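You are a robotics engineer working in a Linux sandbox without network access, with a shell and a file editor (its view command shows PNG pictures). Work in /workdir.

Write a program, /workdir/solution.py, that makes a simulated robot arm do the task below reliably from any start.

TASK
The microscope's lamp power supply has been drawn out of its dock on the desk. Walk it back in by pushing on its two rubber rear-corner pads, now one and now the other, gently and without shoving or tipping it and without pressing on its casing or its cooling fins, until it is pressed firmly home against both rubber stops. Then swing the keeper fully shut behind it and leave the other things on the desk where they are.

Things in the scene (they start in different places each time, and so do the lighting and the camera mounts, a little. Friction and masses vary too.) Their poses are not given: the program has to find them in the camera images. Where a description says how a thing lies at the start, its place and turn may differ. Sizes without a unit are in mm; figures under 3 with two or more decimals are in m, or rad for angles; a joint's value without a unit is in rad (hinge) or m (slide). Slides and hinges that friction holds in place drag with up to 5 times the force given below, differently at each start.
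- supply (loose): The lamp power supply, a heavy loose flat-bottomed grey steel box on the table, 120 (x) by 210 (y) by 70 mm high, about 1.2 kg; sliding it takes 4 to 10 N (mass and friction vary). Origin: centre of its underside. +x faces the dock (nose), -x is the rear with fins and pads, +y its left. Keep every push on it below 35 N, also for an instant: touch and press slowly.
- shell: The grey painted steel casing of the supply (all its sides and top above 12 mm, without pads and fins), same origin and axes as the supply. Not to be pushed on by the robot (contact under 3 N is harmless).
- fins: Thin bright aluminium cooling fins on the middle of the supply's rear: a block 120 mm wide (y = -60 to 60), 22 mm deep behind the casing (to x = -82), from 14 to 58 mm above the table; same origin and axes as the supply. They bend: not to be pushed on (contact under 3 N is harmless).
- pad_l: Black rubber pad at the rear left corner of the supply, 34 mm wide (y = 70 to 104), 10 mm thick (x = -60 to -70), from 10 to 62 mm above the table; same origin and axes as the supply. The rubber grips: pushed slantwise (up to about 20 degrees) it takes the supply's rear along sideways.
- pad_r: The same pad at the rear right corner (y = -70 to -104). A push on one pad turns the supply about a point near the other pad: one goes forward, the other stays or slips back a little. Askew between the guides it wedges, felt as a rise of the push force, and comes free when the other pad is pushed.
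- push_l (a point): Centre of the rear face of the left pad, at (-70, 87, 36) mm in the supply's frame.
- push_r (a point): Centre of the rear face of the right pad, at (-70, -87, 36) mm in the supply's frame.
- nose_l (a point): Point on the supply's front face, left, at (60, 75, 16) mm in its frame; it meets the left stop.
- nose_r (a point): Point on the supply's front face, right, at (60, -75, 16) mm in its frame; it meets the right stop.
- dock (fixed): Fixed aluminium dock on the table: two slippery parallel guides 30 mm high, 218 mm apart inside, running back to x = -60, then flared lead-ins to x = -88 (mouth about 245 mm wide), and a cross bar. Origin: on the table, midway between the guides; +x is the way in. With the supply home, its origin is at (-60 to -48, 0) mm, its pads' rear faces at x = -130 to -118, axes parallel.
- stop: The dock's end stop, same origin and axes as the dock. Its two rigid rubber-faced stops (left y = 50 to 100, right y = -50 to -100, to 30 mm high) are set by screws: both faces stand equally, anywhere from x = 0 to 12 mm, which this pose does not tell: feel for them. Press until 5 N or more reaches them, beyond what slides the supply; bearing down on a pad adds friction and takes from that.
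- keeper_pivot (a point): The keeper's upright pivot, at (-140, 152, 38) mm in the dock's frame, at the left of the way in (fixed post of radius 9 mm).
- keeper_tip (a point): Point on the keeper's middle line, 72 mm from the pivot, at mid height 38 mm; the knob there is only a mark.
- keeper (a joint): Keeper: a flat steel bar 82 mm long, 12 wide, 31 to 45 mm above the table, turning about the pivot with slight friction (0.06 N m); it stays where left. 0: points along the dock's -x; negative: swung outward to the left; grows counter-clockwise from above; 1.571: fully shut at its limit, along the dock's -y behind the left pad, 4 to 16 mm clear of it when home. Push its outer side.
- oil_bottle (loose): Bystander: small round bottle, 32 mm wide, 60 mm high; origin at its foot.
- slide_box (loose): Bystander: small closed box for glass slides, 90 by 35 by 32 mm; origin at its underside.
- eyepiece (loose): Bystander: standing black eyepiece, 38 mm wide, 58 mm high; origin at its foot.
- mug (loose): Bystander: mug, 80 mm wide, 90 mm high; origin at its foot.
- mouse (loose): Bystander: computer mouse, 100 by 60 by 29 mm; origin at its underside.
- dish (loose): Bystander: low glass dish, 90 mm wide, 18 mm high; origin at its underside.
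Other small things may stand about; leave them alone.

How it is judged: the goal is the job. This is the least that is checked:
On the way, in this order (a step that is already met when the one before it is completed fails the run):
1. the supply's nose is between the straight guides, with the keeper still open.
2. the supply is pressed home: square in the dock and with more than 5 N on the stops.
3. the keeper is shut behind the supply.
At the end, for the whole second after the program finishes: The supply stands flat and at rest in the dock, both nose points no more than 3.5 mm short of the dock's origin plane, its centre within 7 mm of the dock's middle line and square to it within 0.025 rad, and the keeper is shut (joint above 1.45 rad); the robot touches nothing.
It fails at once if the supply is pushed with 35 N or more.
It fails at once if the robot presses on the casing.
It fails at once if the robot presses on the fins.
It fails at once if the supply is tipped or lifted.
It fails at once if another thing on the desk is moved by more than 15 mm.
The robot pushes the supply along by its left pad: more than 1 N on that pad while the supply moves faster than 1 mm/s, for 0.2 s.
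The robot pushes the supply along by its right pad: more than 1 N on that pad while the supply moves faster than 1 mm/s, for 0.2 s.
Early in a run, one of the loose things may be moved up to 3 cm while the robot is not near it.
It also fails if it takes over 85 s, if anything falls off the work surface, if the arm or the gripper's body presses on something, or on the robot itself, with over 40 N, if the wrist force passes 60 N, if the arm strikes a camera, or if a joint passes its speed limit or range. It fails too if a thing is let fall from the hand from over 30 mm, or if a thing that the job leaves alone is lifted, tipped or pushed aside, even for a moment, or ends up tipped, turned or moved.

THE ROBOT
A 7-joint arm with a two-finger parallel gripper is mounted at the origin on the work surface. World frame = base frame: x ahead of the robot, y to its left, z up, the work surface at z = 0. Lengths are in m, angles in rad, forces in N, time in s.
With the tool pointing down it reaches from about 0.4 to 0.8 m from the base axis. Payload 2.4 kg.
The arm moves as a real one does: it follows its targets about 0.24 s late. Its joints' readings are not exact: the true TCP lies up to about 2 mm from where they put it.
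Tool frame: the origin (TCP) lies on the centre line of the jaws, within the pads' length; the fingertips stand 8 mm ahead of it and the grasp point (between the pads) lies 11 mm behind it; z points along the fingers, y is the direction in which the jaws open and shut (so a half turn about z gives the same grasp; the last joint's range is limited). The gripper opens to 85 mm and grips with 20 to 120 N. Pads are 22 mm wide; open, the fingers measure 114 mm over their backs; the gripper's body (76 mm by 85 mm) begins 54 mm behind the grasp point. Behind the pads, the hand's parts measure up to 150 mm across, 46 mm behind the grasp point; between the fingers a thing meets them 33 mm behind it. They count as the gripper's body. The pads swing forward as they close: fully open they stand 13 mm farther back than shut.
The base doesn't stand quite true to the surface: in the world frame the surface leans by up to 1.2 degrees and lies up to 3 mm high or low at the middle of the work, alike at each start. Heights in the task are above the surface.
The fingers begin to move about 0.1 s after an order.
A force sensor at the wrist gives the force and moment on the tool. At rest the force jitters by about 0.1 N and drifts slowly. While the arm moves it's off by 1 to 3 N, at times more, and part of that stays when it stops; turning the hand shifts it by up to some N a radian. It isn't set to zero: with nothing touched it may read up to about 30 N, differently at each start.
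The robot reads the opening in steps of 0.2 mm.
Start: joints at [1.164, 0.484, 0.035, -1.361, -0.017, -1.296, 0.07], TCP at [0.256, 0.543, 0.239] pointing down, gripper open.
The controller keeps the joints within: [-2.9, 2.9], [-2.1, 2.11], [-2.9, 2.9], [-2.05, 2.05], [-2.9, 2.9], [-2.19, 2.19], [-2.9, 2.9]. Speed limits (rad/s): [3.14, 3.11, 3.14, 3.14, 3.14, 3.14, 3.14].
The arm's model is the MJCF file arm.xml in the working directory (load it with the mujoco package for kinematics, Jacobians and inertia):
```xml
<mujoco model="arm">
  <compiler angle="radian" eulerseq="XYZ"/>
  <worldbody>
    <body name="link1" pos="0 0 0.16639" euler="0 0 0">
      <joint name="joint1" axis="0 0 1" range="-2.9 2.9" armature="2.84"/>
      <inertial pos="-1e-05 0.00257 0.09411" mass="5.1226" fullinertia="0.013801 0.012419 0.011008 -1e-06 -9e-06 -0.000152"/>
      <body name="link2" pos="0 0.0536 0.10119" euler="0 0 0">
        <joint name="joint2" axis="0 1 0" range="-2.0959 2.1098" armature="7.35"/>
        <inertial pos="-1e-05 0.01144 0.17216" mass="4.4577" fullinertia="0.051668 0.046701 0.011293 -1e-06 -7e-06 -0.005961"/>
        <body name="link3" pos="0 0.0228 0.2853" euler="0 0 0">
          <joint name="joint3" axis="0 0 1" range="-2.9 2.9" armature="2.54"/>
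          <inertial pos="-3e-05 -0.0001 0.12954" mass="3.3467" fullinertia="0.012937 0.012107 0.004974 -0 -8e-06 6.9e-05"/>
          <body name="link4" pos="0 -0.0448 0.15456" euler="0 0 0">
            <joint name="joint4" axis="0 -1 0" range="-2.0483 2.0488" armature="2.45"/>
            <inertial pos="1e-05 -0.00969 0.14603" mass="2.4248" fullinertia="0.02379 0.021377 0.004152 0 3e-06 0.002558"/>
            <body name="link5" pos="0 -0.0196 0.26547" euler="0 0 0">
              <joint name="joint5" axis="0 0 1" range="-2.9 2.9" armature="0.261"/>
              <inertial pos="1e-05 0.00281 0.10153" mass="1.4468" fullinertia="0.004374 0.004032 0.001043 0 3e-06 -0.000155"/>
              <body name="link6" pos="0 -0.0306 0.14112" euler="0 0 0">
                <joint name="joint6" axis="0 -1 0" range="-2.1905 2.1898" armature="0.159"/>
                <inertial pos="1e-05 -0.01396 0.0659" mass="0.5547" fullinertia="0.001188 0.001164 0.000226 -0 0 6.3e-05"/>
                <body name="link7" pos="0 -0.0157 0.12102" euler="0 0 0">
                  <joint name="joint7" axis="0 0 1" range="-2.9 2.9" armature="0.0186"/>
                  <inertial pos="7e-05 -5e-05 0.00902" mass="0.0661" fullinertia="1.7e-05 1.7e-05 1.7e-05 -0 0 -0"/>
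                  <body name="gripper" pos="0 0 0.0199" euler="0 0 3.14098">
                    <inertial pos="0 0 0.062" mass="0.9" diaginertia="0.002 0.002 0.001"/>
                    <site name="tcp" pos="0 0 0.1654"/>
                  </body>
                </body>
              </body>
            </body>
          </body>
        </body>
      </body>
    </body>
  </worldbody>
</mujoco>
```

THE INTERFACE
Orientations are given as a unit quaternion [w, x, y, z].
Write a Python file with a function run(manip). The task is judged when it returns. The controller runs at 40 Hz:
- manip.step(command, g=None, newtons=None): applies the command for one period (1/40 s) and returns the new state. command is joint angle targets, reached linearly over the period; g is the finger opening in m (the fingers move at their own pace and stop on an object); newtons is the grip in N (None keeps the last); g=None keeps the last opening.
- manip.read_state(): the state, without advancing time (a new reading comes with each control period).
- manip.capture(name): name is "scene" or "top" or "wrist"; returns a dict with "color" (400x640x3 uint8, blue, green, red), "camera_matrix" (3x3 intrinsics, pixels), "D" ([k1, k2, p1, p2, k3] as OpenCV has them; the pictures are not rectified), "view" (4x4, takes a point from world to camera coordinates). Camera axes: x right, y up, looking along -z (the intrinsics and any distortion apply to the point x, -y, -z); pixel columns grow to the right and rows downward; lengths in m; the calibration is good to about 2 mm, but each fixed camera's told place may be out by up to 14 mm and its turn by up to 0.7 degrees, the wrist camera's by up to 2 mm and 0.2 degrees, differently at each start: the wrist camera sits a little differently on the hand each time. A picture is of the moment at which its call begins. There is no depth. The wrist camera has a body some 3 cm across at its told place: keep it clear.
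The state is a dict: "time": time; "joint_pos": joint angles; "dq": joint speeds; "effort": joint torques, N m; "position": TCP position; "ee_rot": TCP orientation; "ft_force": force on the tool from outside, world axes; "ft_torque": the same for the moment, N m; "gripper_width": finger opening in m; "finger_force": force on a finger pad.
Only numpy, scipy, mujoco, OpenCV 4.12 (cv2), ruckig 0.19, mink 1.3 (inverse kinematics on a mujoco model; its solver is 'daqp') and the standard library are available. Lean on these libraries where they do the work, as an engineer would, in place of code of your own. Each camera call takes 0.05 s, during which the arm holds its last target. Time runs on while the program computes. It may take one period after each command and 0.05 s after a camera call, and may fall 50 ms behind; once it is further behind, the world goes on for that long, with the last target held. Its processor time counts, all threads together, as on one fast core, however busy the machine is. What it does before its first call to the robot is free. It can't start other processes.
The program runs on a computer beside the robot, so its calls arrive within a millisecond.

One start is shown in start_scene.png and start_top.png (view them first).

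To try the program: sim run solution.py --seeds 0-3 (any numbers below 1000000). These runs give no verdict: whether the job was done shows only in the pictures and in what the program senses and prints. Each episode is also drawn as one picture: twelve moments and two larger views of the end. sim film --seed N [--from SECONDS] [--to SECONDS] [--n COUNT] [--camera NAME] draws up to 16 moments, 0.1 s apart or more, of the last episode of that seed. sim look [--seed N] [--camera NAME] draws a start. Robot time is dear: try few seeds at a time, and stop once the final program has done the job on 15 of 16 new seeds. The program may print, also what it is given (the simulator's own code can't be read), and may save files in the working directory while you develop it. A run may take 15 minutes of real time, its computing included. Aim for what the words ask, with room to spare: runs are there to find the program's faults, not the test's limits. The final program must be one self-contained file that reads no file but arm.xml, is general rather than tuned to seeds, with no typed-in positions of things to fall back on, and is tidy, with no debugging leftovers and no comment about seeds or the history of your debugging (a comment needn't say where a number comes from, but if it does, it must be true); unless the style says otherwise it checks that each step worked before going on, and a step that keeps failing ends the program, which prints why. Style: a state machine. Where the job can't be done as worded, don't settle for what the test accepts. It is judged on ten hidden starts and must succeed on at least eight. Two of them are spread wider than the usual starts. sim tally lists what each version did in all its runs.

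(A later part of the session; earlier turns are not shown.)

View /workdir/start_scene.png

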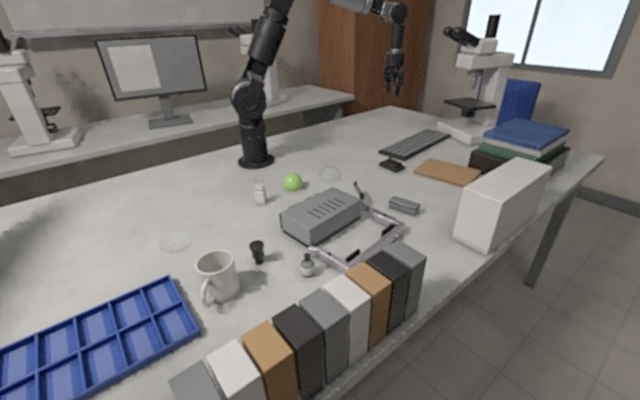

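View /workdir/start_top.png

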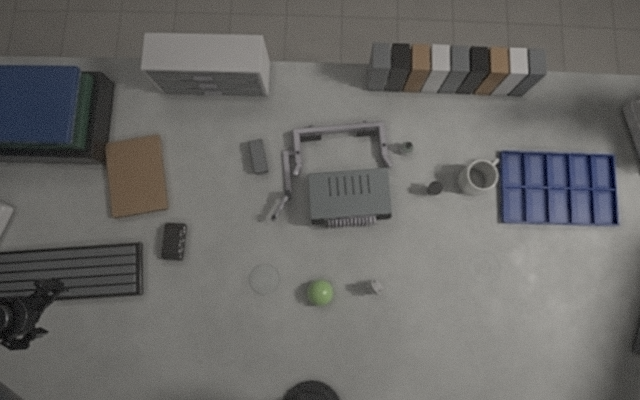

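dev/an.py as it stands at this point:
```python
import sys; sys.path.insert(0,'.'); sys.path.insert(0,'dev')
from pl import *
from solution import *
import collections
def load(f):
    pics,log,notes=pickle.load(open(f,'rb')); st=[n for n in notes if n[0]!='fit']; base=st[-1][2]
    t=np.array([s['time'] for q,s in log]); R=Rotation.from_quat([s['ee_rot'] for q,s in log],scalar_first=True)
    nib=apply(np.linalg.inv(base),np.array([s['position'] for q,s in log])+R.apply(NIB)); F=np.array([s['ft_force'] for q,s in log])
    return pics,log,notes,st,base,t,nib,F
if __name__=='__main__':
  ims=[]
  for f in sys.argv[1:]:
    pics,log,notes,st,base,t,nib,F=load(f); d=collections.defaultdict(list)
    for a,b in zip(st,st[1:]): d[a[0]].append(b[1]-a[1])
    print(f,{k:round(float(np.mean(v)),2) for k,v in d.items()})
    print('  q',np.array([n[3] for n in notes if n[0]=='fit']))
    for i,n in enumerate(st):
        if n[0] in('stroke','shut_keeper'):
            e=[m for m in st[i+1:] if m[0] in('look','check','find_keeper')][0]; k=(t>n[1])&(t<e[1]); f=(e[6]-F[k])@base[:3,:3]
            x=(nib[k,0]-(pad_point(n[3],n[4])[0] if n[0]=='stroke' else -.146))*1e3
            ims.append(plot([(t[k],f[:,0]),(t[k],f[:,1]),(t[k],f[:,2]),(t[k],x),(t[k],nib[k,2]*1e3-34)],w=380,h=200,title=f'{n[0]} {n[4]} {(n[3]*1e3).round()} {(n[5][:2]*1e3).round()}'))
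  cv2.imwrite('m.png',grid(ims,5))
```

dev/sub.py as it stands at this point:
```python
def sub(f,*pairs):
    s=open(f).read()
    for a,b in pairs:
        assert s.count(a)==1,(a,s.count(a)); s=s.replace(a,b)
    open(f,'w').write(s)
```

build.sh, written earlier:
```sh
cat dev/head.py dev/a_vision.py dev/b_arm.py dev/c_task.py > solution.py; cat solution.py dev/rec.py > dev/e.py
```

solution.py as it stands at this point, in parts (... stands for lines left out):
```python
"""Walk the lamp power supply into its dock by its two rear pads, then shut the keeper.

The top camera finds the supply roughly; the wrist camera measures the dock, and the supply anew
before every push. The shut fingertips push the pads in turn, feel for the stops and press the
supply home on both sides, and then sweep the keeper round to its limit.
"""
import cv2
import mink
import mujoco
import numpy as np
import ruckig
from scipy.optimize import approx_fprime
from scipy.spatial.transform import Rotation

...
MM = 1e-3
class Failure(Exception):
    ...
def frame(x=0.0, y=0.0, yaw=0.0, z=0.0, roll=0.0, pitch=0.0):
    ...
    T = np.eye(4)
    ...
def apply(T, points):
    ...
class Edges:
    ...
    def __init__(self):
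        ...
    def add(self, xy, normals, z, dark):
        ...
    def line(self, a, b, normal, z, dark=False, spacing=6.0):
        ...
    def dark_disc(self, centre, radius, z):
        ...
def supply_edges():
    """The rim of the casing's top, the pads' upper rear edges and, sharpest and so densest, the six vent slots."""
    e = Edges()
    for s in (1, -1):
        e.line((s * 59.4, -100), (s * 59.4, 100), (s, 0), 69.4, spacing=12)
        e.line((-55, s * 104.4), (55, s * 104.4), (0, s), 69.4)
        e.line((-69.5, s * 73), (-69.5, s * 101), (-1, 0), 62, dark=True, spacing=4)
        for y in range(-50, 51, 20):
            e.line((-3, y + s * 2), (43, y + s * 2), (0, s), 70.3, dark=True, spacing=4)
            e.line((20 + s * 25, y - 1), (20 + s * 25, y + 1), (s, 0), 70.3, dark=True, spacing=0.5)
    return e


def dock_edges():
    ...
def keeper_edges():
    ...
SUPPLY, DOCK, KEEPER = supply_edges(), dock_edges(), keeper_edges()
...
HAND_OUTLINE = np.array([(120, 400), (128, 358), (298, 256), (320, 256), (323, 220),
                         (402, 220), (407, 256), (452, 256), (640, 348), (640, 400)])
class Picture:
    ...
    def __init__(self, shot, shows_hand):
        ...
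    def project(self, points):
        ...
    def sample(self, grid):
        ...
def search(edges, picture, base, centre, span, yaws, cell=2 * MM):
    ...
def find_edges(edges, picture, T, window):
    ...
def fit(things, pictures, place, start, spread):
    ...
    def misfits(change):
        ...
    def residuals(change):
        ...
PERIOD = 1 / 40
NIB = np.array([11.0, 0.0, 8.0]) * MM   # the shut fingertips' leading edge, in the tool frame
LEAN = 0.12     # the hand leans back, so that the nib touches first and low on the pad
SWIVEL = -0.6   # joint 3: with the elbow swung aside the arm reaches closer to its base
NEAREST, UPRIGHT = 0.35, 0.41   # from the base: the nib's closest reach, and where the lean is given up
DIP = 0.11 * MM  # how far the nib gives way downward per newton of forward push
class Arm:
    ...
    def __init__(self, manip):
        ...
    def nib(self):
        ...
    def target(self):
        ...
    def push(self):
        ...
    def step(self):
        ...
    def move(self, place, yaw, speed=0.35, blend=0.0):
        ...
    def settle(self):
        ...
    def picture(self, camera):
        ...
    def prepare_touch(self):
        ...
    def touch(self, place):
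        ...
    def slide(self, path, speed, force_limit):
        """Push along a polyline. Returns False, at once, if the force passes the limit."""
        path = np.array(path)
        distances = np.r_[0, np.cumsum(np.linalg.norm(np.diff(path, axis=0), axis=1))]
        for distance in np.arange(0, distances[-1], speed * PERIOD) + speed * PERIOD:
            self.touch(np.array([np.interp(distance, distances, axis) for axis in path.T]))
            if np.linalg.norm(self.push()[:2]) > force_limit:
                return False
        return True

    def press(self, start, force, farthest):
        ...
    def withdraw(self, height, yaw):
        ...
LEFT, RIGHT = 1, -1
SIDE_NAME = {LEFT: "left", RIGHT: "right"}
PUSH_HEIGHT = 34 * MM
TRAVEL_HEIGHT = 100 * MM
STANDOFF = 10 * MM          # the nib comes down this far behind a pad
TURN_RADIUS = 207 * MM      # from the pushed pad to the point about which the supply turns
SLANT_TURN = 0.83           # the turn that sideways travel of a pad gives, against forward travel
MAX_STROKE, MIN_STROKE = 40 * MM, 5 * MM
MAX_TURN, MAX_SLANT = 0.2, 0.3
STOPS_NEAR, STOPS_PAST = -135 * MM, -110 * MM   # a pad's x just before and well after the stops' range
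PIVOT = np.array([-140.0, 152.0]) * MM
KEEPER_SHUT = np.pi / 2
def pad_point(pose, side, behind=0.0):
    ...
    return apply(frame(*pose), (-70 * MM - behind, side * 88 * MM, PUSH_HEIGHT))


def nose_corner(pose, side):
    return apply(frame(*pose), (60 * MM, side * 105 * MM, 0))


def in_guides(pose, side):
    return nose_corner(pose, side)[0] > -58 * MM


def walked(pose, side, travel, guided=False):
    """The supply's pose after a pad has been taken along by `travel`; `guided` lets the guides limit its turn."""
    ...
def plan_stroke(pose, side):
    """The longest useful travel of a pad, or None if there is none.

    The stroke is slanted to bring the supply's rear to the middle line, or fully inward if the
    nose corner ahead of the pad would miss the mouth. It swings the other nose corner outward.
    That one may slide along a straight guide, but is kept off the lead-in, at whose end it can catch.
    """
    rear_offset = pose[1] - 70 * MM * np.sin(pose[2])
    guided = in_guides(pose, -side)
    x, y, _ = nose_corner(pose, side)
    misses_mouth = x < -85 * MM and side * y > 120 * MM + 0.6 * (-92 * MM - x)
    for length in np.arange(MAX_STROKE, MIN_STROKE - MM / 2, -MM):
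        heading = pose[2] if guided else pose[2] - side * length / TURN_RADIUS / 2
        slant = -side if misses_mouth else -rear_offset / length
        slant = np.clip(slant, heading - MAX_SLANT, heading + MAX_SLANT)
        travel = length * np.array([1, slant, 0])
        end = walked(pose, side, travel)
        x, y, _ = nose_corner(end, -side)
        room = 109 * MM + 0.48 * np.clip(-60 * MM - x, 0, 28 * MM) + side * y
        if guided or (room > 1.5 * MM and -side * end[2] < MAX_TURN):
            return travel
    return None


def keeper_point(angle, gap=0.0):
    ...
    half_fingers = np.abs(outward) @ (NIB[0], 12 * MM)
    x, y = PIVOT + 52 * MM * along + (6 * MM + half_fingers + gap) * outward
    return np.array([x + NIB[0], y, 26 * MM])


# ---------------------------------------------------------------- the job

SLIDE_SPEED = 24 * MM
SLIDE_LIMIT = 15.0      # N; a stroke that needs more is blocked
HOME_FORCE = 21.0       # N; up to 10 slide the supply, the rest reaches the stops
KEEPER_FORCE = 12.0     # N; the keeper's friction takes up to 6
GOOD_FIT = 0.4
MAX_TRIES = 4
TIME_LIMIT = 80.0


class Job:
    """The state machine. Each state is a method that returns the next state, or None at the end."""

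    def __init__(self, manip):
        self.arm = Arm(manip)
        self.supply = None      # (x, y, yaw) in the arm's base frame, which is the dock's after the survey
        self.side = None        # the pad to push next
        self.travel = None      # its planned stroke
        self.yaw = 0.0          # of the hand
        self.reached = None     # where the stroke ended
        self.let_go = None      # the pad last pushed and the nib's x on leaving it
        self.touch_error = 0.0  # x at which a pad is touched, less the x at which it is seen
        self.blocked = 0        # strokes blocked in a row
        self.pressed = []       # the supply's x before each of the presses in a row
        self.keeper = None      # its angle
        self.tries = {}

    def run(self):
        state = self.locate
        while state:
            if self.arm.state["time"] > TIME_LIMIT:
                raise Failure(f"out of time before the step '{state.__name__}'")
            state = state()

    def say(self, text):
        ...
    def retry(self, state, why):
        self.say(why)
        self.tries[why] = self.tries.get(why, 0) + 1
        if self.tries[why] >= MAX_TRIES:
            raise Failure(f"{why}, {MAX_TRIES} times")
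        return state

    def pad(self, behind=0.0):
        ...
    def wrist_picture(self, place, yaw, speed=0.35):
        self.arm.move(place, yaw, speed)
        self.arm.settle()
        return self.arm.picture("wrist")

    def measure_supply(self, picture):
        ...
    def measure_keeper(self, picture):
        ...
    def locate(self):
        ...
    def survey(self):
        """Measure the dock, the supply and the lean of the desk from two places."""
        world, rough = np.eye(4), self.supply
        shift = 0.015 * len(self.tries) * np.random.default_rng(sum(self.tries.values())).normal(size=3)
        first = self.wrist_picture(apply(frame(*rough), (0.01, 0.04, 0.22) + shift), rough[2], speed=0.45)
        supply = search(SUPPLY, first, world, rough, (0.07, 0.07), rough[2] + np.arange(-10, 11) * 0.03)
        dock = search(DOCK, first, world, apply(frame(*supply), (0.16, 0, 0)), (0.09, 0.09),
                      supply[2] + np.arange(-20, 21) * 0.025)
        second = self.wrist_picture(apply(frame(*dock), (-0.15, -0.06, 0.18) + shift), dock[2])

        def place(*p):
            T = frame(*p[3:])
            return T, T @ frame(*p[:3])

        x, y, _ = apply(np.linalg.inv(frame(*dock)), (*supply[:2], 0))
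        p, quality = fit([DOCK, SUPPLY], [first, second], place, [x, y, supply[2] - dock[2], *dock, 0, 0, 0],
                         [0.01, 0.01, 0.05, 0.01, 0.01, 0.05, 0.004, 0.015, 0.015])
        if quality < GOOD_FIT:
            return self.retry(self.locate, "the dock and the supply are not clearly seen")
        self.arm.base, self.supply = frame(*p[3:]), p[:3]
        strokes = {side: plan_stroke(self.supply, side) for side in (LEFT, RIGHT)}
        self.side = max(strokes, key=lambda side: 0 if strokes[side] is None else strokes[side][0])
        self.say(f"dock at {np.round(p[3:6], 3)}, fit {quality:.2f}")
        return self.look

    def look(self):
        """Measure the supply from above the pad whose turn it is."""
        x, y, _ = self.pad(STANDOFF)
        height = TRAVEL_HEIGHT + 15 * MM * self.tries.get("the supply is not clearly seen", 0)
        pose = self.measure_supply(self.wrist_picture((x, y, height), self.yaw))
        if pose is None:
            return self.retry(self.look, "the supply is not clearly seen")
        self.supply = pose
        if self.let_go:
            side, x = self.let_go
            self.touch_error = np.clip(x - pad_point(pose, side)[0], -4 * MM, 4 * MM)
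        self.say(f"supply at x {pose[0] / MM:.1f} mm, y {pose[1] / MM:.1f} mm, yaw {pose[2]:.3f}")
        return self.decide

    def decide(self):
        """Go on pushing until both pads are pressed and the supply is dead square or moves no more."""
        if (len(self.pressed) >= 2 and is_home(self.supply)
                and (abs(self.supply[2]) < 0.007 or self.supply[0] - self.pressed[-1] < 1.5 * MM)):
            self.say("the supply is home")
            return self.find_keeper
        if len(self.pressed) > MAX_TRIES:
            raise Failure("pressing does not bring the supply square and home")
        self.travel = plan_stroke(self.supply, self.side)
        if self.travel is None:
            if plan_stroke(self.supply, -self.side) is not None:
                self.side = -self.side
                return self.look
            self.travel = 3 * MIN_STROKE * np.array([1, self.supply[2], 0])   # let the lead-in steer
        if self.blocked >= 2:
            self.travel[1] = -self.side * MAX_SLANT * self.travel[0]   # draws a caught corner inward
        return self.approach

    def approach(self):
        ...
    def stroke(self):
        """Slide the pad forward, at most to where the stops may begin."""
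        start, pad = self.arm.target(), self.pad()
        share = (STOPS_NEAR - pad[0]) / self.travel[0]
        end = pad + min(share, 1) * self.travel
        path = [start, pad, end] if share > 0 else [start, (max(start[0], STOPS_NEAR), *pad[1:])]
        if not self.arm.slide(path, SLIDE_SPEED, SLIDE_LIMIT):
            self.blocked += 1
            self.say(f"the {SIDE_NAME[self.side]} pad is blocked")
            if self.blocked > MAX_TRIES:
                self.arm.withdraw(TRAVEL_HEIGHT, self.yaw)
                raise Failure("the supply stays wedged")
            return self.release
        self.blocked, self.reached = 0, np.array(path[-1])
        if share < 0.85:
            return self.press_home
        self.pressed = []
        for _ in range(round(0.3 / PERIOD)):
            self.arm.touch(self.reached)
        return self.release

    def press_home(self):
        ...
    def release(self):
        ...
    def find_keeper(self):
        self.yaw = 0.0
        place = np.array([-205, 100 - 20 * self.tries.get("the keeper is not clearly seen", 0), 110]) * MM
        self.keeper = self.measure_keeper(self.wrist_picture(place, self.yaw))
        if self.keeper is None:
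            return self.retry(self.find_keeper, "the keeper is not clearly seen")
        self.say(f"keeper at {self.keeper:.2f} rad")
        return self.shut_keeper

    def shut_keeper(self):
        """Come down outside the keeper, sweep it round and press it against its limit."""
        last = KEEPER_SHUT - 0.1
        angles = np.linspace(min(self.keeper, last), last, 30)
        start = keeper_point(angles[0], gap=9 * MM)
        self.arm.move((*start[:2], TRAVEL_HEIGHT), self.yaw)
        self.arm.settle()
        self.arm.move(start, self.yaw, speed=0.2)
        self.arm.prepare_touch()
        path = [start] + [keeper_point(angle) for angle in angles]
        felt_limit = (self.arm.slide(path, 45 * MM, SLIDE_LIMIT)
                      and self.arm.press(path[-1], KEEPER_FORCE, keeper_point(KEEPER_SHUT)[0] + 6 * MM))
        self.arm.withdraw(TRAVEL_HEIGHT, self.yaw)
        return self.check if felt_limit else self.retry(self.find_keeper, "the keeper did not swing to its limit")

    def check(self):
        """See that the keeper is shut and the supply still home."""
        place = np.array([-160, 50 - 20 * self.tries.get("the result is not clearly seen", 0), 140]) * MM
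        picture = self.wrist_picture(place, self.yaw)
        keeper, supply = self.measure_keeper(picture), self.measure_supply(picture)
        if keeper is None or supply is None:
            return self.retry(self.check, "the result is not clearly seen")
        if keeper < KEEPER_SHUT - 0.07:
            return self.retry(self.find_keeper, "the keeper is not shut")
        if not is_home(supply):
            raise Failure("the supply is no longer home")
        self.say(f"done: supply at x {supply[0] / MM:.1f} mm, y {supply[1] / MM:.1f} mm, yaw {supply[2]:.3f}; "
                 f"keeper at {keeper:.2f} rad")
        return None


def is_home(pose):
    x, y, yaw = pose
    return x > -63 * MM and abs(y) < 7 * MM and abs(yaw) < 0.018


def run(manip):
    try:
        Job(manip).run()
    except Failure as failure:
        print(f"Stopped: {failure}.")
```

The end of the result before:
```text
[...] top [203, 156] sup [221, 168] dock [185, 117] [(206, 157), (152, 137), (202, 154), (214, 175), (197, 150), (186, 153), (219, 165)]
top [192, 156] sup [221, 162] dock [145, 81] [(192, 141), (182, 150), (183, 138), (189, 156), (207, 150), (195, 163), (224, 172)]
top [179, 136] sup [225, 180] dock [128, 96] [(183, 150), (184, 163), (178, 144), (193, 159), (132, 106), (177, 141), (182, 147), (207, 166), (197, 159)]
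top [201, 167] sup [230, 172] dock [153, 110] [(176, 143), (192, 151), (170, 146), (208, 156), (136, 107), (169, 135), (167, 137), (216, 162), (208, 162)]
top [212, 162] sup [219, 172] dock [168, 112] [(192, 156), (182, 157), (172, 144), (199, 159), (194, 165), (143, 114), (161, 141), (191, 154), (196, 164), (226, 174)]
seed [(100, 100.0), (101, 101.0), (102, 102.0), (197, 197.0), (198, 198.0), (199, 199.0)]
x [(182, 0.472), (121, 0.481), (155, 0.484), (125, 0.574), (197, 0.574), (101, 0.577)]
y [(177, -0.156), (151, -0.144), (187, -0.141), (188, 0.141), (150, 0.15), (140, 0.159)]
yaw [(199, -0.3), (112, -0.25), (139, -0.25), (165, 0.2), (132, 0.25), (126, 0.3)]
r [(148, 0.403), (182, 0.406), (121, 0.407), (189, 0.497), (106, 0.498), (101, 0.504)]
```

```bash
cd /workdir; mv data/r_* old/; python - <<'E'
s=open('dev/e.py').read()
a=s.replace("room > 1.5 * MM","room > -9 * MM").replace("        self.arm.base, self.supply = frame(*p[3:]), p[:3]\n","        self.arm.base, self.supply = frame(*p[3:]), p[:3]+[-.02,.022,0]\n").replace("SLIDE_LIMIT = 15.0","SLIDE_LIMIT = 15.0")
assert a!=s; open('dev/s1.py','w').write(a)
b=s.replace("        share = (STOPS_NEAR - pad[0]) / self.travel[0]\n","        share = ((STOPS_NEAR if hasattr(self,'hit') else -.1) - pad[0]) / self.travel[0]\n").replace("            self.blocked += 1\n","            self.blocked += 1\n            if self.blocked>=2: self.hit=1\n")
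open('dev/s2.py','w').write(b)
E
sim run dev/s1.py --seeds 1,2; sim run dev/s2.py --seeds 5; python dev/an.py data/r_*
```

View /workdir/m.png

```text
seed 1: ran (50.82 s, 0.22 s of it while the program computed)
  peaks (forces smoothed over 0.04 s; joint_speed as a share of its limit): {'wrist_N': 20.6, 'joint_speed': 0.34}
  printed:
      3.6 s  dock at [ 0.7   -0.051  0.142], fit 0.63
      5.0 s  supply at x -165.3 mm, y -1.2 mm, yaw -0.028
     10.5 s  supply at x -146.4 mm, y -13.6 mm, yaw -0.212
     15.9 s  supply at x -122.0 mm, y -0.8 mm, yaw -0.036
     20.5 s  supply at x -110.8 mm, y -0.0 mm, yaw -0.134
     26.4 s  supply at x -86.1 mm, y 2.7 mm, yaw 0.023
     32.0 s  pressed the left pad with 20.2 N
     34.1 s  supply at x -50.5 mm, y -2.1 mm, yaw -0.034
     38.1 s  pressed the right pad with 20.4 N
     40.1 s  supply at x -47.9 mm, y -0.2 mm, yaw 0.003
     40.1 s  the supply is home
     41.1 s  keeper at -0.37 rad
     49.5 s  done: supply at x -47.9 mm, y -0.2 mm, yaw 0.002; keeper at 1.58 rad
    saved data/r_1799220606_29022.pkl
seed 2: ran (49.72 s, 0.22 s of it while the program computed)
  peaks (forces smoothed over 0.04 s; joint_speed as a share of its limit): {'wrist_N': 21.11, 'joint_speed': 0.28}
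  printed:
      3.5 s  dock at [ 0.673 -0.035 -0.138], fit 0.68
      4.9 s  supply at x -160.2 mm, y 2.4 mm, yaw -0.118
     10.1 s  supply at x -144.7 mm, y -12.1 mm, yaw -0.223
     15.6 s  supply at x -122.0 mm, y -1.5 mm, yaw -0.035
     20.2 s  supply at x -111.2 mm, y -1.0 mm, yaw -0.131
     25.9 s  supply at x -86.3 mm, y 1.8 mm, yaw 0.020
     30.5 s  pressed the left pad with 20.2 N
     32.5 s  supply at x -63.0 mm, y -2.3 mm, yaw -0.045
     36.4 s  pressed the right pad with 20.2 N
     38.4 s  supply at x -58.9 mm, y 0.3 mm, yaw 0.004
     38.4 s  the supply is home
     39.3 s  keeper at -0.49 rad
     48.4 s  done: supply at x -58.6 mm, y 0.5 mm, yaw 0.002; keeper at 1.59 rad
    saved data/r_1799220609_29021.pkl
seed 1 drawn, picture: /workdir/pics/film_19_1.png
seed 2 drawn, picture: /workdir/pics/film_19_2.png
2 run
seed 5: ran (55.67 s, 0.17 s of it while the program computed)
  peaks (forces smoothed over 0.04 s; joint_speed as a share of its limit): {'wrist_N': 28.13, 'joint_speed': 0.3}
  printed:
      3.3 s  dock at [ 0.689  0.106 -0.072], fit 0.68
      4.5 s  supply at x -170.4 mm, y -2.7 mm, yaw -0.127
      9.9 s  supply at x -148.6 mm, y 7.1 mm, yaw 0.104
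     15.2 s  supply at x -126.2 mm, y -5.0 mm, yaw -0.073
     19.8 s  supply at x -117.4 mm, y 0.4 mm, yaw 0.006
     25.2 s  supply at x -80.5 mm, y -1.9 mm, yaw -0.037
     28.2 s  the right pad is blocked
     30.3 s  supply at x -63.6 mm, y 2.0 mm, yaw 0.035
     32.5 s  the left pad is blocked
     34.5 s  supply at x -59.3 mm, y 0.1 mm, yaw 0.000
     37.9 s  pressed the right pad with 20.1 N
     40.0 s  supply at x -60.1 mm, y -0.2 mm, yaw -0.000
     43.1 s  pressed the left pad with 20.4 N
     45.1 s  supply at x -59.3 mm, y -0.0 mm, yaw 0.000
     45.1 s  the supply is home
     46.5 s  keeper at -0.26 rad
     54.3 s  done: supply at x -59.7 mm, y -0.3 mm, yaw -0.002; keeper at 1.58 rad
    saved data/r_1799220727_31361.pkl
seed 5 drawn, picture: /workdir/pics/film_20_5.png
1 run
data/r_1799220606_29022.pkl {'locate': 0.0, 'survey': 3.62, 'look': 1.27, 'decide': 0.0, 'approach': 1.24, 'stroke': 1.68, 'release': 0.69, 'press_home': 2.95, 'find_keeper': 1.0, 'shut_keeper': 7.47}
  q [0.63 0.83 0.88 0.87 0.85 0.85 0.86 0.85 0.59 0.66 0.8 ]
data/r_1799220609_29021.pkl {'locate': 0.0, 'survey': 3.47, 'look': 1.26, 'decide': 0.0, 'approach': 1.25, 'stroke': 1.68, 'release': 0.69, 'press_home': 2.19, 'find_keeper': 0.95, 'shut_keeper': 8.15}
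  q [0.68 0.86 0.87 0.76 0.84 0.8  0.86 0.77 0.64 0.75 0.77]
data/r_1799220727_31361.pkl {'locate': 0.0, 'survey': 3.29, 'look': 1.24, 'decide': 0.0, 'approach': 1.12, 'stroke': 1.51, 'release': 0.72, 'press_home': 1.9, 'find_keeper': 1.38, 'shut_keeper': 6.9}
  q [0.68 0.91 0.92 0.84 0.86 0.84 0.86 0.8  0.87 0.84 0.61 0.62 0.83]
```

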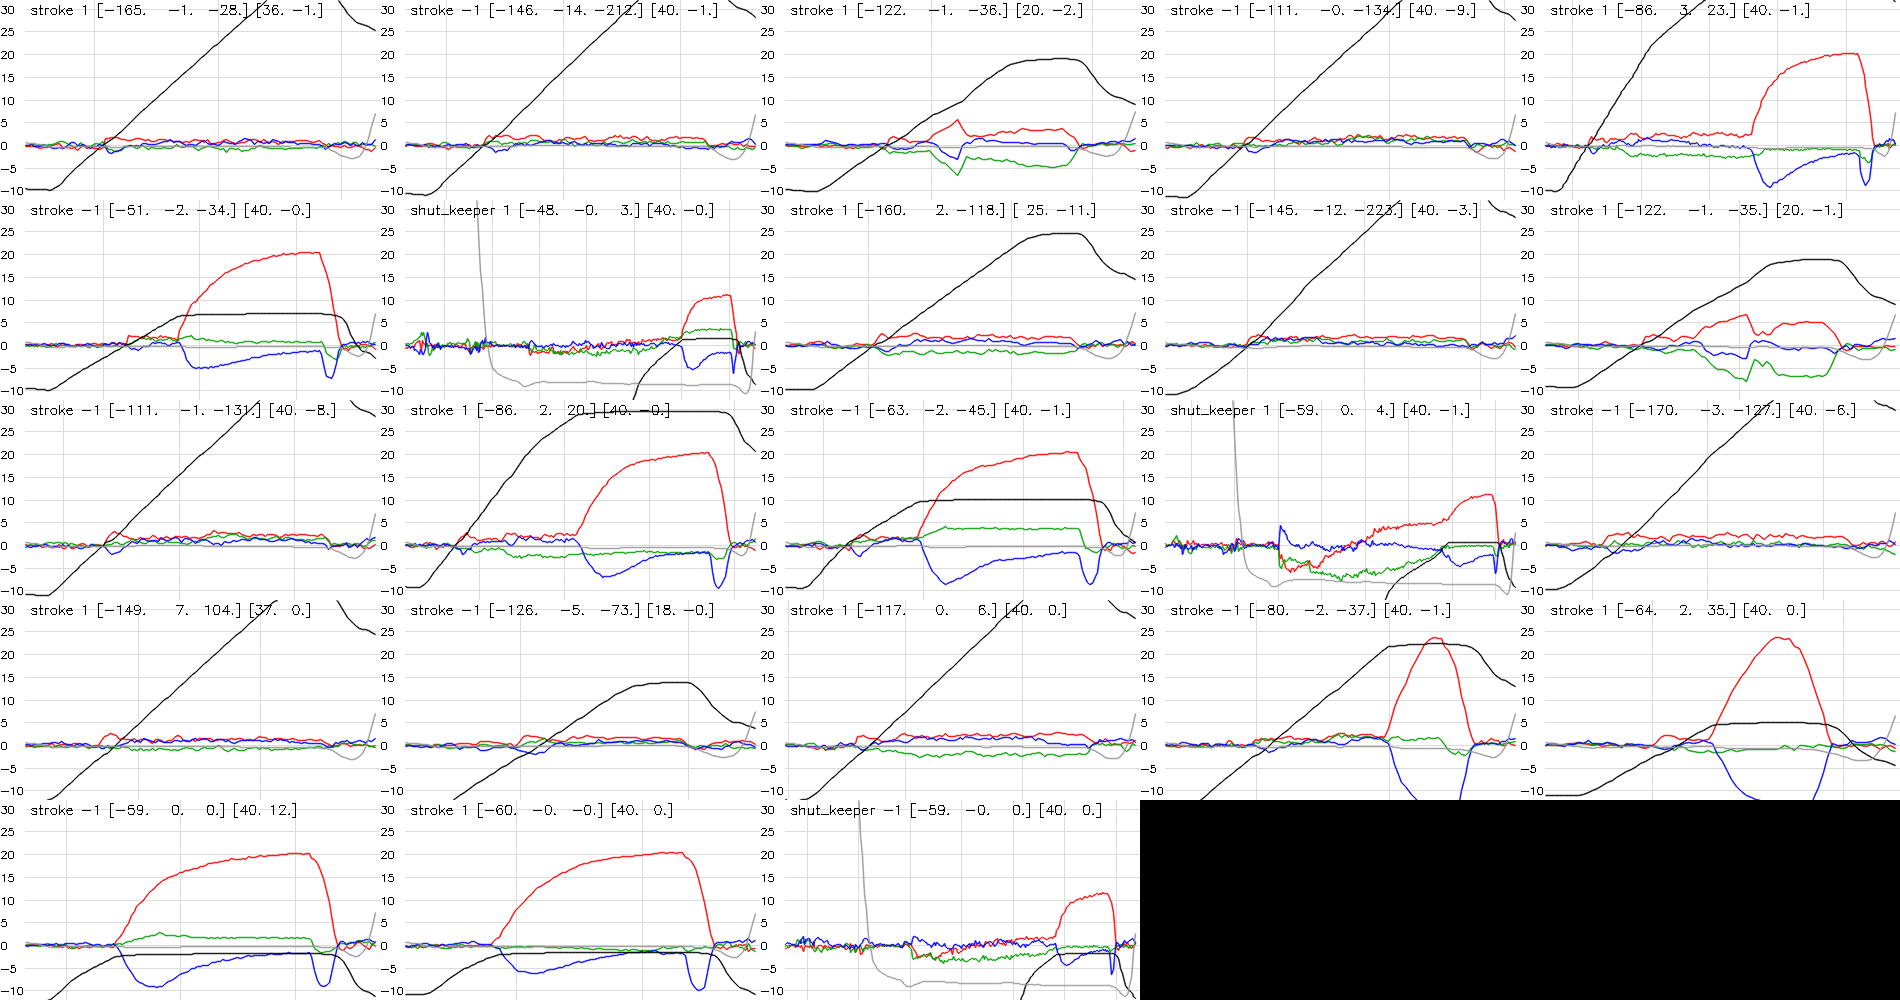

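```bash
cd /workdir; python - <<'E'
import sys; sys.path.insert(0,'dev')
from sub import sub
sub('dev/a_vision.py',("import cv2\n","from collections import Counter\n\nimport cv2\n"),
('''    """The rim of the casing's top, the pads' upper rear edges and, sharpest and so densest, the six vent slots."""''',
 '''    """The rim of the casing's top, the pads' rear edges and, sampled most densely, the six vent slots."""'''))
sub('dev/b_arm.py',
('''Returns False, at once, if the force passes the limit."""''','''If the force passes the limit, stops short and returns False."""'''),
('''> force_limit:
                return False''','''> force_limit:
                self.touch(self.nib())   # the arm lags its target: take back what it has still to go
                return False'''))
sub('dev/c_task.py',
("SLIDE_SPEED = 24 * MM","SLIDE_SPEED = 22 * MM"),
("SLIDE_LIMIT = 15.0 ","SLIDE_LIMIT = 14.0 "),
("KEEPER_FORCE = 12.0     # N; the keeper's friction takes up to 6\nGOOD_FIT = 0.4\n","SWEEP_SPEED = 45 * MM\nSWEEP_LIMIT = 16.0      # N; a swing of the keeper that needs more is blocked\nKEEPER_FORCE = 12.0     # N; the keeper's friction takes up to 6\nGOOD_FIT = 0.4          # share of a thing's edge points that must be found\n"),
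("self.arm.slide(path, 45 * MM, SLIDE_LIMIT)","self.arm.slide(path, SWEEP_SPEED, SWEEP_LIMIT)"),
("TIME_LIMIT = 80.0","TIME_LIMIT = 82.0"),
('''        self.tries = {}

    def run(self):
        state = self.locate
        while state:
            if self.arm.state["time"] > TIME_LIMIT:
                raise Failure(f"out of time before the step '{state.__name__}'")
            state = state()
''','''        self.state = self.locate
        self.setbacks = Counter()   # by state

    def run(self):
        try:
            while self.state:
                self.state = self.state()
        except Failure as failure:
            self.say(f"stopped in the step '{self.state.__name__}': {failure}")
            x, y, z = self.arm.target()
            self.arm.move((x, y, max(z, TRAVEL_HEIGHT)), self.yaw)
'''),
('''        self.say(why)
        self.tries[why] = self.tries.get(why, 0) + 1
        if self.tries[why] >= MAX_TRIES:
''','''        """Note that the present state has failed, and go on from `state` unless it keeps failing."""
        self.say(why)
        self.setbacks[self.state] += 1
        if self.setbacks[self.state] >= MAX_TRIES:
'''),
('''        self.arm.move(place, yaw, speed)
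        self.arm.settle()
''','''        """A picture with the nib at a place; each setback of the present state shifts the viewpoint."""
        if self.arm.state["time"] > TIME_LIMIT:
            raise Failure("out of time")
        self.arm.move(place + self.setbacks[self.state] * np.array([5, -20, 10]) * MM, yaw, speed)
        self.arm.settle()
'''),
("        shift = 0.015 * len(self.tries) * np.random.default_rng(sum(self.tries.values())).normal(size=3)\n",""),
("(0.01, 0.04, 0.22) + shift)","(0.01, 0.04, 0.22))"),("(-0.15, -0.06, 0.18) + shift)","(-0.15, -0.06, 0.18))"),
("self.retry(self.locate,","self.retry(self.survey,"),
('''        height = TRAVEL_HEIGHT + 15 * MM * self.tries.get("the supply is not clearly seen", 0)
''',''),("self.wrist_picture((x, y, height), self.yaw)","self.wrist_picture((x, y, TRAVEL_HEIGHT), self.yaw)"),
('''            if self.blocked > MAX_TRIES:
                self.arm.withdraw(TRAVEL_HEIGHT, self.yaw)
                raise Failure("the supply stays wedged")
''',''),
("            self.blocked += 1\n","            self.blocked, self.pressed = self.blocked + 1, []\n"),
('''        self.travel = plan_stroke(self.supply, self.side)
''','''        if self.blocked > MAX_TRIES:
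            raise Failure("the supply stays wedged")
        self.travel = plan_stroke(self.supply, self.side)
'''),
('''            self.pressed = []
            return self.retry(self.release, "no stop is felt")
''','''            self.blocked, self.pressed = 0, []
            self.release()
            return self.retry(self.look, "no stop is felt")
'''),
("self.blocked, self.pressed = 0, []\n            self.release()","self.pressed = []\n            self.release()"),
('''        self.yaw = 0.0
        place = np.array([-205, 100 - 20 * self.tries.get("the keeper is not clearly seen", 0), 110]) * MM
        self.keeper = self.measure_keeper(self.wrist_picture(place, self.yaw))
''','''        """Measure how far the keeper stands open."""
        self.yaw = 0.0
        self.keeper = self.measure_keeper(self.wrist_picture((-0.205, 0.1, 0.11), self.yaw))
'''),
('''        place = np.array([-160, 50 - 20 * self.tries.get("the result is not clearly seen", 0), 140]) * MM
        picture = self.wrist_picture(place, self.yaw)
''','''        picture = self.wrist_picture((-0.16, 0.05, 0.14), self.yaw)
'''),
('''def is_home(pose):
    x, y, yaw = pose
    return x > -63 * MM and abs(y) < 7 * MM and abs(yaw) < 0.018


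def run(manip):
    try:
        Job(manip).run()
    except Failure as failure:
        print(f"Stopped: {failure}.")
''','''def run(manip):
    Job(manip).run()
'''),
("def in_guides(pose, side):",'''def is_home(pose):
    x, y, yaw = pose
    return x > -63 * MM and abs(y) < 7 * MM and abs(yaw) < 0.018


def in_guides(pose, side):'''),
("        if share < 0.85:\n","        if share < 0.85:   # the stops are well within this stroke\n"),
)
E
sh dev/build.sh; sed -n '/^# -* arm/,$p' solution.py; awk 'length>120' solution.py
```

```text
# ---------------------------------------------------------------- arm

PERIOD = 1 / 40
NIB = np.array([11.0, 0.0, 8.0]) * MM   # the shut fingertips' leading edge, in the tool frame
LEAN = 0.12     # the hand leans back, so that the nib touches first and low on the pad
SWIVEL = -0.6   # joint 3: with the elbow swung aside the arm reaches closer to its base
NEAREST, UPRIGHT = 0.35, 0.41   # from the base: the nib's closest reach, and where the lean is given up
DIP = 0.11 * MM  # how far the nib gives way downward per newton of forward push


class Arm:
    """Moves the nib of the shut gripper. Places are given in the frame `base`."""

    def __init__(self, manip):
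        self.manip = manip
        self.state = manip.read_state()
        self.base = np.eye(4)
        self.forces = [self.state["ft_force"]] * 5
        self.force_zero = self.state["ft_force"]
        self.lift = 0.0

        model = mujoco.MjModel.from_xml_path("arm.xml")
        self.joints = mink.Configuration(model, np.array(self.state["joint_pos"]))
        self.tool_task = mink.FrameTask("tcp", "site", 1.0, 0.2, lm_damping=1e-3)
        self.elbow_task = mink.PostureTask(model, 3e-3 * np.eye(7)[2])
        self.limits = [mink.ConfigurationLimit(model, min_distance_from_limits=0.04),
                       mink.VelocityLimit(model, {f"joint{n}": 2.2 for n in range(1, 8)})]

        # The commanded motion, in the world frame: nib x, y, z, hand yaw, hand lean, joint 3.
        R = Rotation.from_quat(self.state["ee_rot"], scalar_first=True).as_matrix()
        self.generator = ruckig.Ruckig(6, PERIOD)
        self.motion, self.next_motion = ruckig.InputParameter(6), ruckig.OutputParameter(6)
        self.motion.current_position = [*self.nib(), np.arctan2(R[1, 0], R[0, 0]), np.arcsin(R[2, 0]),
                                        self.state["joint_pos"][2]]
        self.motion.synchronization = ruckig.Synchronization.Phase
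        self.motion.max_acceleration = [2, 2, 2, 4, 4, 3]
        self.motion.max_jerk = [21, 21, 21, 41, 41, 31]

    def nib(self):
        """Where the nib is."""
        R = Rotation.from_quat(self.state["ee_rot"], scalar_first=True)
        return apply(np.linalg.inv(self.base), self.state["position"] + R.apply(NIB))

    def target(self):
        """Where the nib is told to be."""
        return apply(np.linalg.inv(self.base), self.motion.current_position[:3])

    def push(self):
        """The force that the hand exerts."""
        return (self.force_zero - np.mean(self.forces[-2:], 0)) @ self.base[:3, :3]

    def step(self):
        *nib, yaw, lean, swivel = self.motion.current_position
        lean = min(lean, max((np.hypot(*nib[:2]) - UPRIGHT) / 0.314, -0.05))
        R = Rotation.from_euler("ZYX", [yaw, -lean, np.pi]).as_matrix()
        self.tool_task.set_target(mink.SE3.from_rotation_and_translation(mink.SO3.from_matrix(R), nib - R @ NIB))
        self.elbow_task.set_target(swivel * np.eye(7)[2])
        for _ in range(2):
            speeds = mink.solve_ik(self.joints, [self.tool_task, self.elbow_task], PERIOD / 2, "daqp", 1e-7,
                                   limits=self.limits)
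            self.joints.integrate_inplace(speeds, PERIOD / 2)
        self.state = self.manip.step(self.joints.q, g=0.0)
        self.forces = self.forces[1:] + [self.state["ft_force"]]

    def move(self, place, yaw, speed=0.35, blend=0.0):
        """Move through free space. The next move takes over, without a stop, within `blend` of the place."""
        goal = apply(self.base, place)
        if np.hypot(*goal[:2]) < NEAREST:
            raise Failure("the place to go to is too close to the arm's base")
        yaw += np.arctan2(self.base[1, 0], self.base[0, 0])
        self.motion.target_position = [*goal, yaw, LEAN, SWIVEL]
        self.motion.max_velocity = [speed, speed, speed, 1.2, 1.0, 0.8]
        result = ruckig.Result.Working
        while result == ruckig.Result.Working and np.linalg.norm(self.target() - place) >= blend:
            try:
                result = self.generator.update(self.motion, self.next_motion)
                self.next_motion.pass_to_input(self.motion)
            except ruckig.RuckigError:   # a move right on the border of two profiles: shift the border
                self.motion.max_jerk = [0.999 * jerk for jerk in self.motion.max_jerk]
            self.step()

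    def settle(self):
        """Wait until the arm has caught up with its target."""
        for _ in range(round(1.5 / PERIOD)):
            if np.linalg.norm(self.nib() - self.target()) < 1.5 * MM:
                return
            self.step()
        raise Failure("the arm does not reach its target")

    def picture(self, camera):
        return Picture(self.manip.capture(camera), shows_hand=camera == "wrist")

    def prepare_touch(self):
        """Come to rest and zero the force sensor."""
        self.settle()
        for _ in range(len(self.forces)):
            self.step()
        self.force_zero, self.lift = np.mean(self.forces, 0), 0.0

    def touch(self, place):
        """One period of pushing toward a place, at a height adjusted to bear down only very lightly."""
        forward, _, upward = self.push()
        self.lift = np.clip(self.lift - 0.2 * MM * (upward + 1) * PERIOD, -2 * MM, 2 * MM)
        place = place + (0, 0, self.lift + DIP * max(forward, 0))
        self.motion.current_position = [*apply(self.base, place), *self.motion.current_position[3:]]
        self.step()

    def slide(self, path, speed, force_limit):
        """Push along a polyline. If the force passes the limit, stops short and returns False."""
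        path = np.array(path)
        distances = np.r_[0, np.cumsum(np.linalg.norm(np.diff(path, axis=0), axis=1))]
        for distance in np.arange(0, distances[-1], speed * PERIOD) + speed * PERIOD:
            self.touch(np.array([np.interp(distance, distances, axis) for axis in path.T]))
            if np.linalg.norm(self.push()[:2]) > force_limit:
                self.touch(self.nib())   # the arm lags its target: take back what it has still to go
                return False
        return True

    def press(self, start, force, farthest):
        """Creep along +x from `start` until the nib stands still under `force`.

        Returns False if nothing has stopped it by x = farthest.
        """
        place, firm = np.array(start), []
        for _ in range(round(8 / PERIOD)):
            shortfall = force - self.push()[0]
            place[0] += np.clip(0.8 * shortfall, -12, 12) * MM * PERIOD
            self.touch(place)
            firm = firm[-15:] + [self.nib()[0]] if shortfall < 2 else []
            if len(firm) > 15 and firm[-1] - firm[0] < 0.3 * MM:
                return True
            if self.nib()[0] > farthest:
                break
        return False

    def withdraw(self, height, yaw):
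        """Let go, backward and a little downward so as not to lift the thing, and rise to `height`."""
        place = self.nib() - (10 * MM, 0, 3 * MM)
        self.move(place, yaw, speed=0.06)
        self.move((*place[:2], height), yaw, blend=10 * MM)


# ---------------------------------------------------------------- planning, in the dock's frame

LEFT, RIGHT = 1, -1
SIDE_NAME = {LEFT: "left", RIGHT: "right"}
PUSH_HEIGHT = 34 * MM
TRAVEL_HEIGHT = 100 * MM
STANDOFF = 10 * MM          # the nib comes down this far behind a pad
TURN_RADIUS = 207 * MM      # from the pushed pad to the point about which the supply turns
SLANT_TURN = 0.83           # the turn that sideways travel of a pad gives, against forward travel
MAX_STROKE, MIN_STROKE = 40 * MM, 5 * MM
MAX_TURN, MAX_SLANT = 0.2, 0.3
STOPS_NEAR, STOPS_PAST = -135 * MM, -110 * MM   # a pad's x just before and well after the stops' range
PIVOT = np.array([-140.0, 152.0]) * MM
KEEPER_SHUT = np.pi / 2


def pad_point(pose, side, behind=0.0):
    """The point to push at on a pad of the supply at pose (x, y, yaw), or a point behind it."""
    return apply(frame(*pose), (-70 * MM - behind, side * 88 * MM, PUSH_HEIGHT))


def nose_corner(pose, side):
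    return apply(frame(*pose), (60 * MM, side * 105 * MM, 0))


def is_home(pose):
    x, y, yaw = pose
    return x > -63 * MM and abs(y) < 7 * MM and abs(yaw) < 0.018


def in_guides(pose, side):
    return nose_corner(pose, side)[0] > -58 * MM


def walked(pose, side, travel, guided=False):
    """The supply's pose after a pad has been taken along by `travel`; `guided` lets the guides limit its turn."""
    yaw = pose[2] - (side * travel[0] + SLANT_TURN * travel[1]) / TURN_RADIUS
    if guided and in_guides(pose, -side):
        yaw = side * max(side * yaw, -0.04)
    x, y, _ = pad_point(pose, side) + travel - pad_point((0, 0, yaw), side)
    return np.array([x, y, yaw])


def plan_stroke(pose, side):
    """The longest useful travel of a pad, or None if there is none.

    The stroke is slanted to bring the supply's rear to the middle line, or fully inward if the
    nose corner ahead of the pad would miss the mouth. It swings the other nose corner outward.
    That one may slide along a straight guide, but is kept off the lead-in, at whose end it can catch.
    """
    rear_offset = pose[1] - 70 * MM * np.sin(pose[2])
    guided = in_guides(pose, -side)
    x, y, _ = nose_corner(pose, side)
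    misses_mouth = x < -85 * MM and side * y > 120 * MM + 0.6 * (-92 * MM - x)
    for length in np.arange(MAX_STROKE, MIN_STROKE - MM / 2, -MM):
        heading = pose[2] if guided else pose[2] - side * length / TURN_RADIUS / 2
        slant = -side if misses_mouth else -rear_offset / length
        slant = np.clip(slant, heading - MAX_SLANT, heading + MAX_SLANT)
        travel = length * np.array([1, slant, 0])
        end = walked(pose, side, travel)
        x, y, _ = nose_corner(end, -side)
        room = 109 * MM + 0.48 * np.clip(-60 * MM - x, 0, 28 * MM) + side * y
        if guided or (room > 1.5 * MM and -side * end[2] < MAX_TURN):
            return travel
    return None


def keeper_point(angle, gap=0.0):
    """Where the nib is when the fingertips stand `gap` off the outer side of the keeper at `angle`."""
    along, outward = np.array([-np.cos(angle), -np.sin(angle)]), np.array([-np.sin(angle), np.cos(angle)])
    half_fingers = np.abs(outward) @ (NIB[0], 12 * MM)
    x, y = PIVOT + 52 * MM * along + (6 * MM + half_fingers + gap) * outward
    return np.array([x + NIB[0], y, 26 * MM])


# ---------------------------------------------------------------- the job

SLIDE_SPEED = 22 * MM
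SLIDE_LIMIT = 14.0      # N; a stroke that needs more is blocked
HOME_FORCE = 21.0       # N; up to 10 slide the supply, the rest reaches the stops
SWEEP_SPEED = 45 * MM
SWEEP_LIMIT = 16.0      # N; a swing of the keeper that needs more is blocked
KEEPER_FORCE = 12.0     # N; the keeper's friction takes up to 6
GOOD_FIT = 0.4          # share of a thing's edge points that must be found
MAX_TRIES = 4
TIME_LIMIT = 82.0


class Job:
    """The state machine. Each state is a method that returns the next state, or None at the end."""

    def __init__(self, manip):
        self.arm = Arm(manip)
        self.supply = None      # (x, y, yaw) in the arm's base frame, which is the dock's after the survey
        self.side = None        # the pad to push next
        self.travel = None      # its planned stroke
        self.yaw = 0.0          # of the hand
        self.reached = None     # where the stroke ended
        self.let_go = None      # the pad last pushed and the nib's x on leaving it
        self.touch_error = 0.0  # x at which a pad is touched, less the x at which it is seen
        self.blocked = 0        # strokes blocked in a row
        self.pressed = []       # the supply's x before each of the presses in a row
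        self.keeper = None      # its angle
        self.state = self.locate
        self.setbacks = Counter()   # by state

    def run(self):
        try:
            while self.state:
                self.state = self.state()
        except Failure as failure:
            self.say(f"stopped in the step '{self.state.__name__}': {failure}")
            x, y, z = self.arm.target()
            self.arm.move((x, y, max(z, TRAVEL_HEIGHT)), self.yaw)

    def say(self, text):
        print(f"{self.arm.state['time']:5.1f} s  {text}")

    def retry(self, state, why):
        """Note that the present state has failed, and go on from `state` unless it keeps failing."""
        self.say(why)
        self.setbacks[self.state] += 1
        if self.setbacks[self.state] >= MAX_TRIES:
            raise Failure(f"{why}, {MAX_TRIES} times")
        return state

    def pad(self, behind=0.0):
        """Where the nib touches the pad whose turn it is, or a point behind that."""
        return pad_point(self.supply, self.side, behind - self.touch_error)

    def wrist_picture(self, place, yaw, speed=0.35):
        """A picture with the nib at a place; each setback of the present state shifts the viewpoint."""
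        if self.arm.state["time"] > TIME_LIMIT:
            raise Failure("out of time")
        self.arm.move(place + self.setbacks[self.state] * np.array([5, -20, 10]) * MM, yaw, speed)
        self.arm.settle()
        return self.arm.picture("wrist")

    def measure_supply(self, picture):
        """The supply's pose, sought near the last one known; None if it is not clearly seen."""
        dock = self.arm.base
        rough = search(SUPPLY, picture, dock, self.supply, (0.044, 0.044), self.supply[2] + np.arange(-10, 11) * 0.03)
        pose, quality = fit([SUPPLY], [picture], lambda *p: [dock @ frame(*p)], [*rough, 0], [0.01, 0.01, 0.05, 0.003])
        return pose[:3] if quality > GOOD_FIT else None

    def measure_keeper(self, picture):
        """The keeper's angle; None if it is not clearly seen."""
        dock = self.arm.base
        rough = search(KEEPER, picture, dock, PIVOT, (MM, MM), np.arange(-1.3, 1.65, 0.02), cell=MM)
        pose, quality = fit([KEEPER], [picture], lambda *p: [dock @ frame(*p)], rough, [MM / 2, MM / 2, 0.05])
        return pose[2] if quality > GOOD_FIT else None

    def locate(self):
        """Find the supply roughly, anywhere in the arm's reach."""
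        self.supply = search(SUPPLY, self.arm.picture("top"), np.eye(4), (0.58, 0), (0.2, 0.33),
                             np.arange(-0.7, 0.71, 0.05), cell=3 * MM)
        return self.survey

    def survey(self):
        """Measure the dock, the supply and the lean of the desk from two places."""
        world, rough = np.eye(4), self.supply
        first = self.wrist_picture(apply(frame(*rough), (0.01, 0.04, 0.22)), rough[2], speed=0.45)
        supply = search(SUPPLY, first, world, rough, (0.07, 0.07), rough[2] + np.arange(-10, 11) * 0.03)
        dock = search(DOCK, first, world, apply(frame(*supply), (0.16, 0, 0)), (0.09, 0.09),
                      supply[2] + np.arange(-20, 21) * 0.025)
        second = self.wrist_picture(apply(frame(*dock), (-0.15, -0.06, 0.18)), dock[2])

        def place(*p):
            T = frame(*p[3:])
            return T, T @ frame(*p[:3])

        x, y, _ = apply(np.linalg.inv(frame(*dock)), (*supply[:2], 0))
        p, quality = fit([DOCK, SUPPLY], [first, second], place, [x, y, supply[2] - dock[2], *dock, 0, 0, 0],
                         [0.01, 0.01, 0.05, 0.01, 0.01, 0.05, 0.004, 0.015, 0.015])
        if quality < GOOD_FIT:
            return self.retry(self.survey, "the dock and the supply are not clearly seen")
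        self.arm.base, self.supply = frame(*p[3:]), p[:3]
        strokes = {side: plan_stroke(self.supply, side) for side in (LEFT, RIGHT)}
        self.side = max(strokes, key=lambda side: 0 if strokes[side] is None else strokes[side][0])
        self.say(f"dock at {np.round(p[3:6], 3)}, fit {quality:.2f}")
        return self.look

    def look(self):
        """Measure the supply from above the pad whose turn it is."""
        x, y, _ = self.pad(STANDOFF)
        pose = self.measure_supply(self.wrist_picture((x, y, TRAVEL_HEIGHT), self.yaw))
        if pose is None:
            return self.retry(self.look, "the supply is not clearly seen")
        self.supply = pose
        if self.let_go:
            side, x = self.let_go
            self.touch_error = np.clip(x - pad_point(pose, side)[0], -4 * MM, 4 * MM)
        self.say(f"supply at x {pose[0] / MM:.1f} mm, y {pose[1] / MM:.1f} mm, yaw {pose[2]:.3f}")
        return self.decide

    def decide(self):
        """Go on pushing until both pads are pressed and the supply is dead square or moves no more."""
        if (len(self.pressed) >= 2 and is_home(self.supply)
                and (abs(self.supply[2]) < 0.007 or self.supply[0] - self.pressed[-1] < 1.5 * MM)):
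            self.say("the supply is home")
            return self.find_keeper
        if len(self.pressed) > MAX_TRIES:
            raise Failure("pressing does not bring the supply square and home")
        if self.blocked > MAX_TRIES:
            raise Failure("the supply stays wedged")
        self.travel = plan_stroke(self.supply, self.side)
        if self.travel is None:
            if plan_stroke(self.supply, -self.side) is not None:
                self.side = -self.side
                return self.look
            self.travel = 3 * MIN_STROKE * np.array([1, self.supply[2], 0])   # let the lead-in steer
        if self.blocked >= 2:
            self.travel[1] = -self.side * MAX_SLANT * self.travel[0]   # draws a caught corner inward
        return self.approach

    def approach(self):
        """Come down behind the pad."""
        self.yaw = self.supply[2] / 2
        place = self.pad(STANDOFF)
        if np.linalg.norm((self.arm.target() - place)[:2]) > 6 * MM:
            self.arm.move((*place[:2], TRAVEL_HEIGHT), self.yaw)
        self.arm.move(place, self.yaw, speed=0.25)
        self.arm.prepare_touch()
        return self.stroke

    def stroke(self):
        """Slide the pad forward, at most to where the stops may begin."""
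        start, pad = self.arm.target(), self.pad()
        share = (STOPS_NEAR - pad[0]) / self.travel[0]
        end = pad + min(share, 1) * self.travel
        path = [start, pad, end] if share > 0 else [start, (max(start[0], STOPS_NEAR), *pad[1:])]
        if not self.arm.slide(path, SLIDE_SPEED, SLIDE_LIMIT):
            self.blocked, self.pressed = self.blocked + 1, []
            self.say(f"the {SIDE_NAME[self.side]} pad is blocked")
            return self.release
        self.blocked, self.reached = 0, np.array(path[-1])
        if share < 0.85:   # the stops are well within this stroke
            return self.press_home
        self.pressed = []
        for _ in range(round(0.3 / PERIOD)):
            self.arm.touch(self.reached)
        return self.release

    def press_home(self):
        """Feel for the stop and press against it."""
        if not self.arm.press(self.reached, HOME_FORCE, STOPS_PAST):
            self.pressed = []
            self.release()
            return self.retry(self.look, "no stop is felt")
        self.pressed.append(self.supply[0])
        self.say(f"pressed the {SIDE_NAME[self.side]} pad with {self.arm.push()[0]:.1f} N")
        return self.release

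    def release(self):
        """Leave the pad and turn to the other one."""
        self.let_go = self.side, self.arm.nib()[0]
        advance = max(self.arm.nib()[0] - self.pad()[0], 0)
        self.supply = walked(self.supply, self.side, self.travel * advance / self.travel[0], guided=True)
        self.arm.withdraw(TRAVEL_HEIGHT, self.yaw)
        self.side = -self.side
        return self.look

    def find_keeper(self):
        """Measure how far the keeper stands open."""
        self.yaw = 0.0
        self.keeper = self.measure_keeper(self.wrist_picture((-0.205, 0.1, 0.11), self.yaw))
        if self.keeper is None:
            return self.retry(self.find_keeper, "the keeper is not clearly seen")
        self.say(f"keeper at {self.keeper:.2f} rad")
        return self.shut_keeper

    def shut_keeper(self):
        """Come down outside the keeper, sweep it round and press it against its limit."""
        last = KEEPER_SHUT - 0.1
        angles = np.linspace(min(self.keeper, last), last, 30)
        start = keeper_point(angles[0], gap=9 * MM)
        self.arm.move((*start[:2], TRAVEL_HEIGHT), self.yaw)
        self.arm.settle()
        self.arm.move(start, self.yaw, speed=0.2)
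        self.arm.prepare_touch()
        path = [start] + [keeper_point(angle) for angle in angles]
        felt_limit = (self.arm.slide(path, SWEEP_SPEED, SWEEP_LIMIT)
                      and self.arm.press(path[-1], KEEPER_FORCE, keeper_point(KEEPER_SHUT)[0] + 6 * MM))
        self.arm.withdraw(TRAVEL_HEIGHT, self.yaw)
        return self.check if felt_limit else self.retry(self.find_keeper, "the keeper did not swing to its limit")

    def check(self):
        """See that the keeper is shut and the supply still home."""
        picture = self.wrist_picture((-0.16, 0.05, 0.14), self.yaw)
        keeper, supply = self.measure_keeper(picture), self.measure_supply(picture)
        if keeper is None or supply is None:
            return self.retry(self.check, "the result is not clearly seen")
        if keeper < KEEPER_SHUT - 0.07:
            return self.retry(self.find_keeper, "the keeper is not shut")
        if not is_home(supply):
            raise Failure("the supply is no longer home")
        self.say(f"done: supply at x {supply[0] / MM:.1f} mm, y {supply[1] / MM:.1f} mm, yaw {supply[2]:.3f}; "
                 f"keeper at {keeper:.2f} rad")
        return None


def run(manip):
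    Job(manip).run()
```

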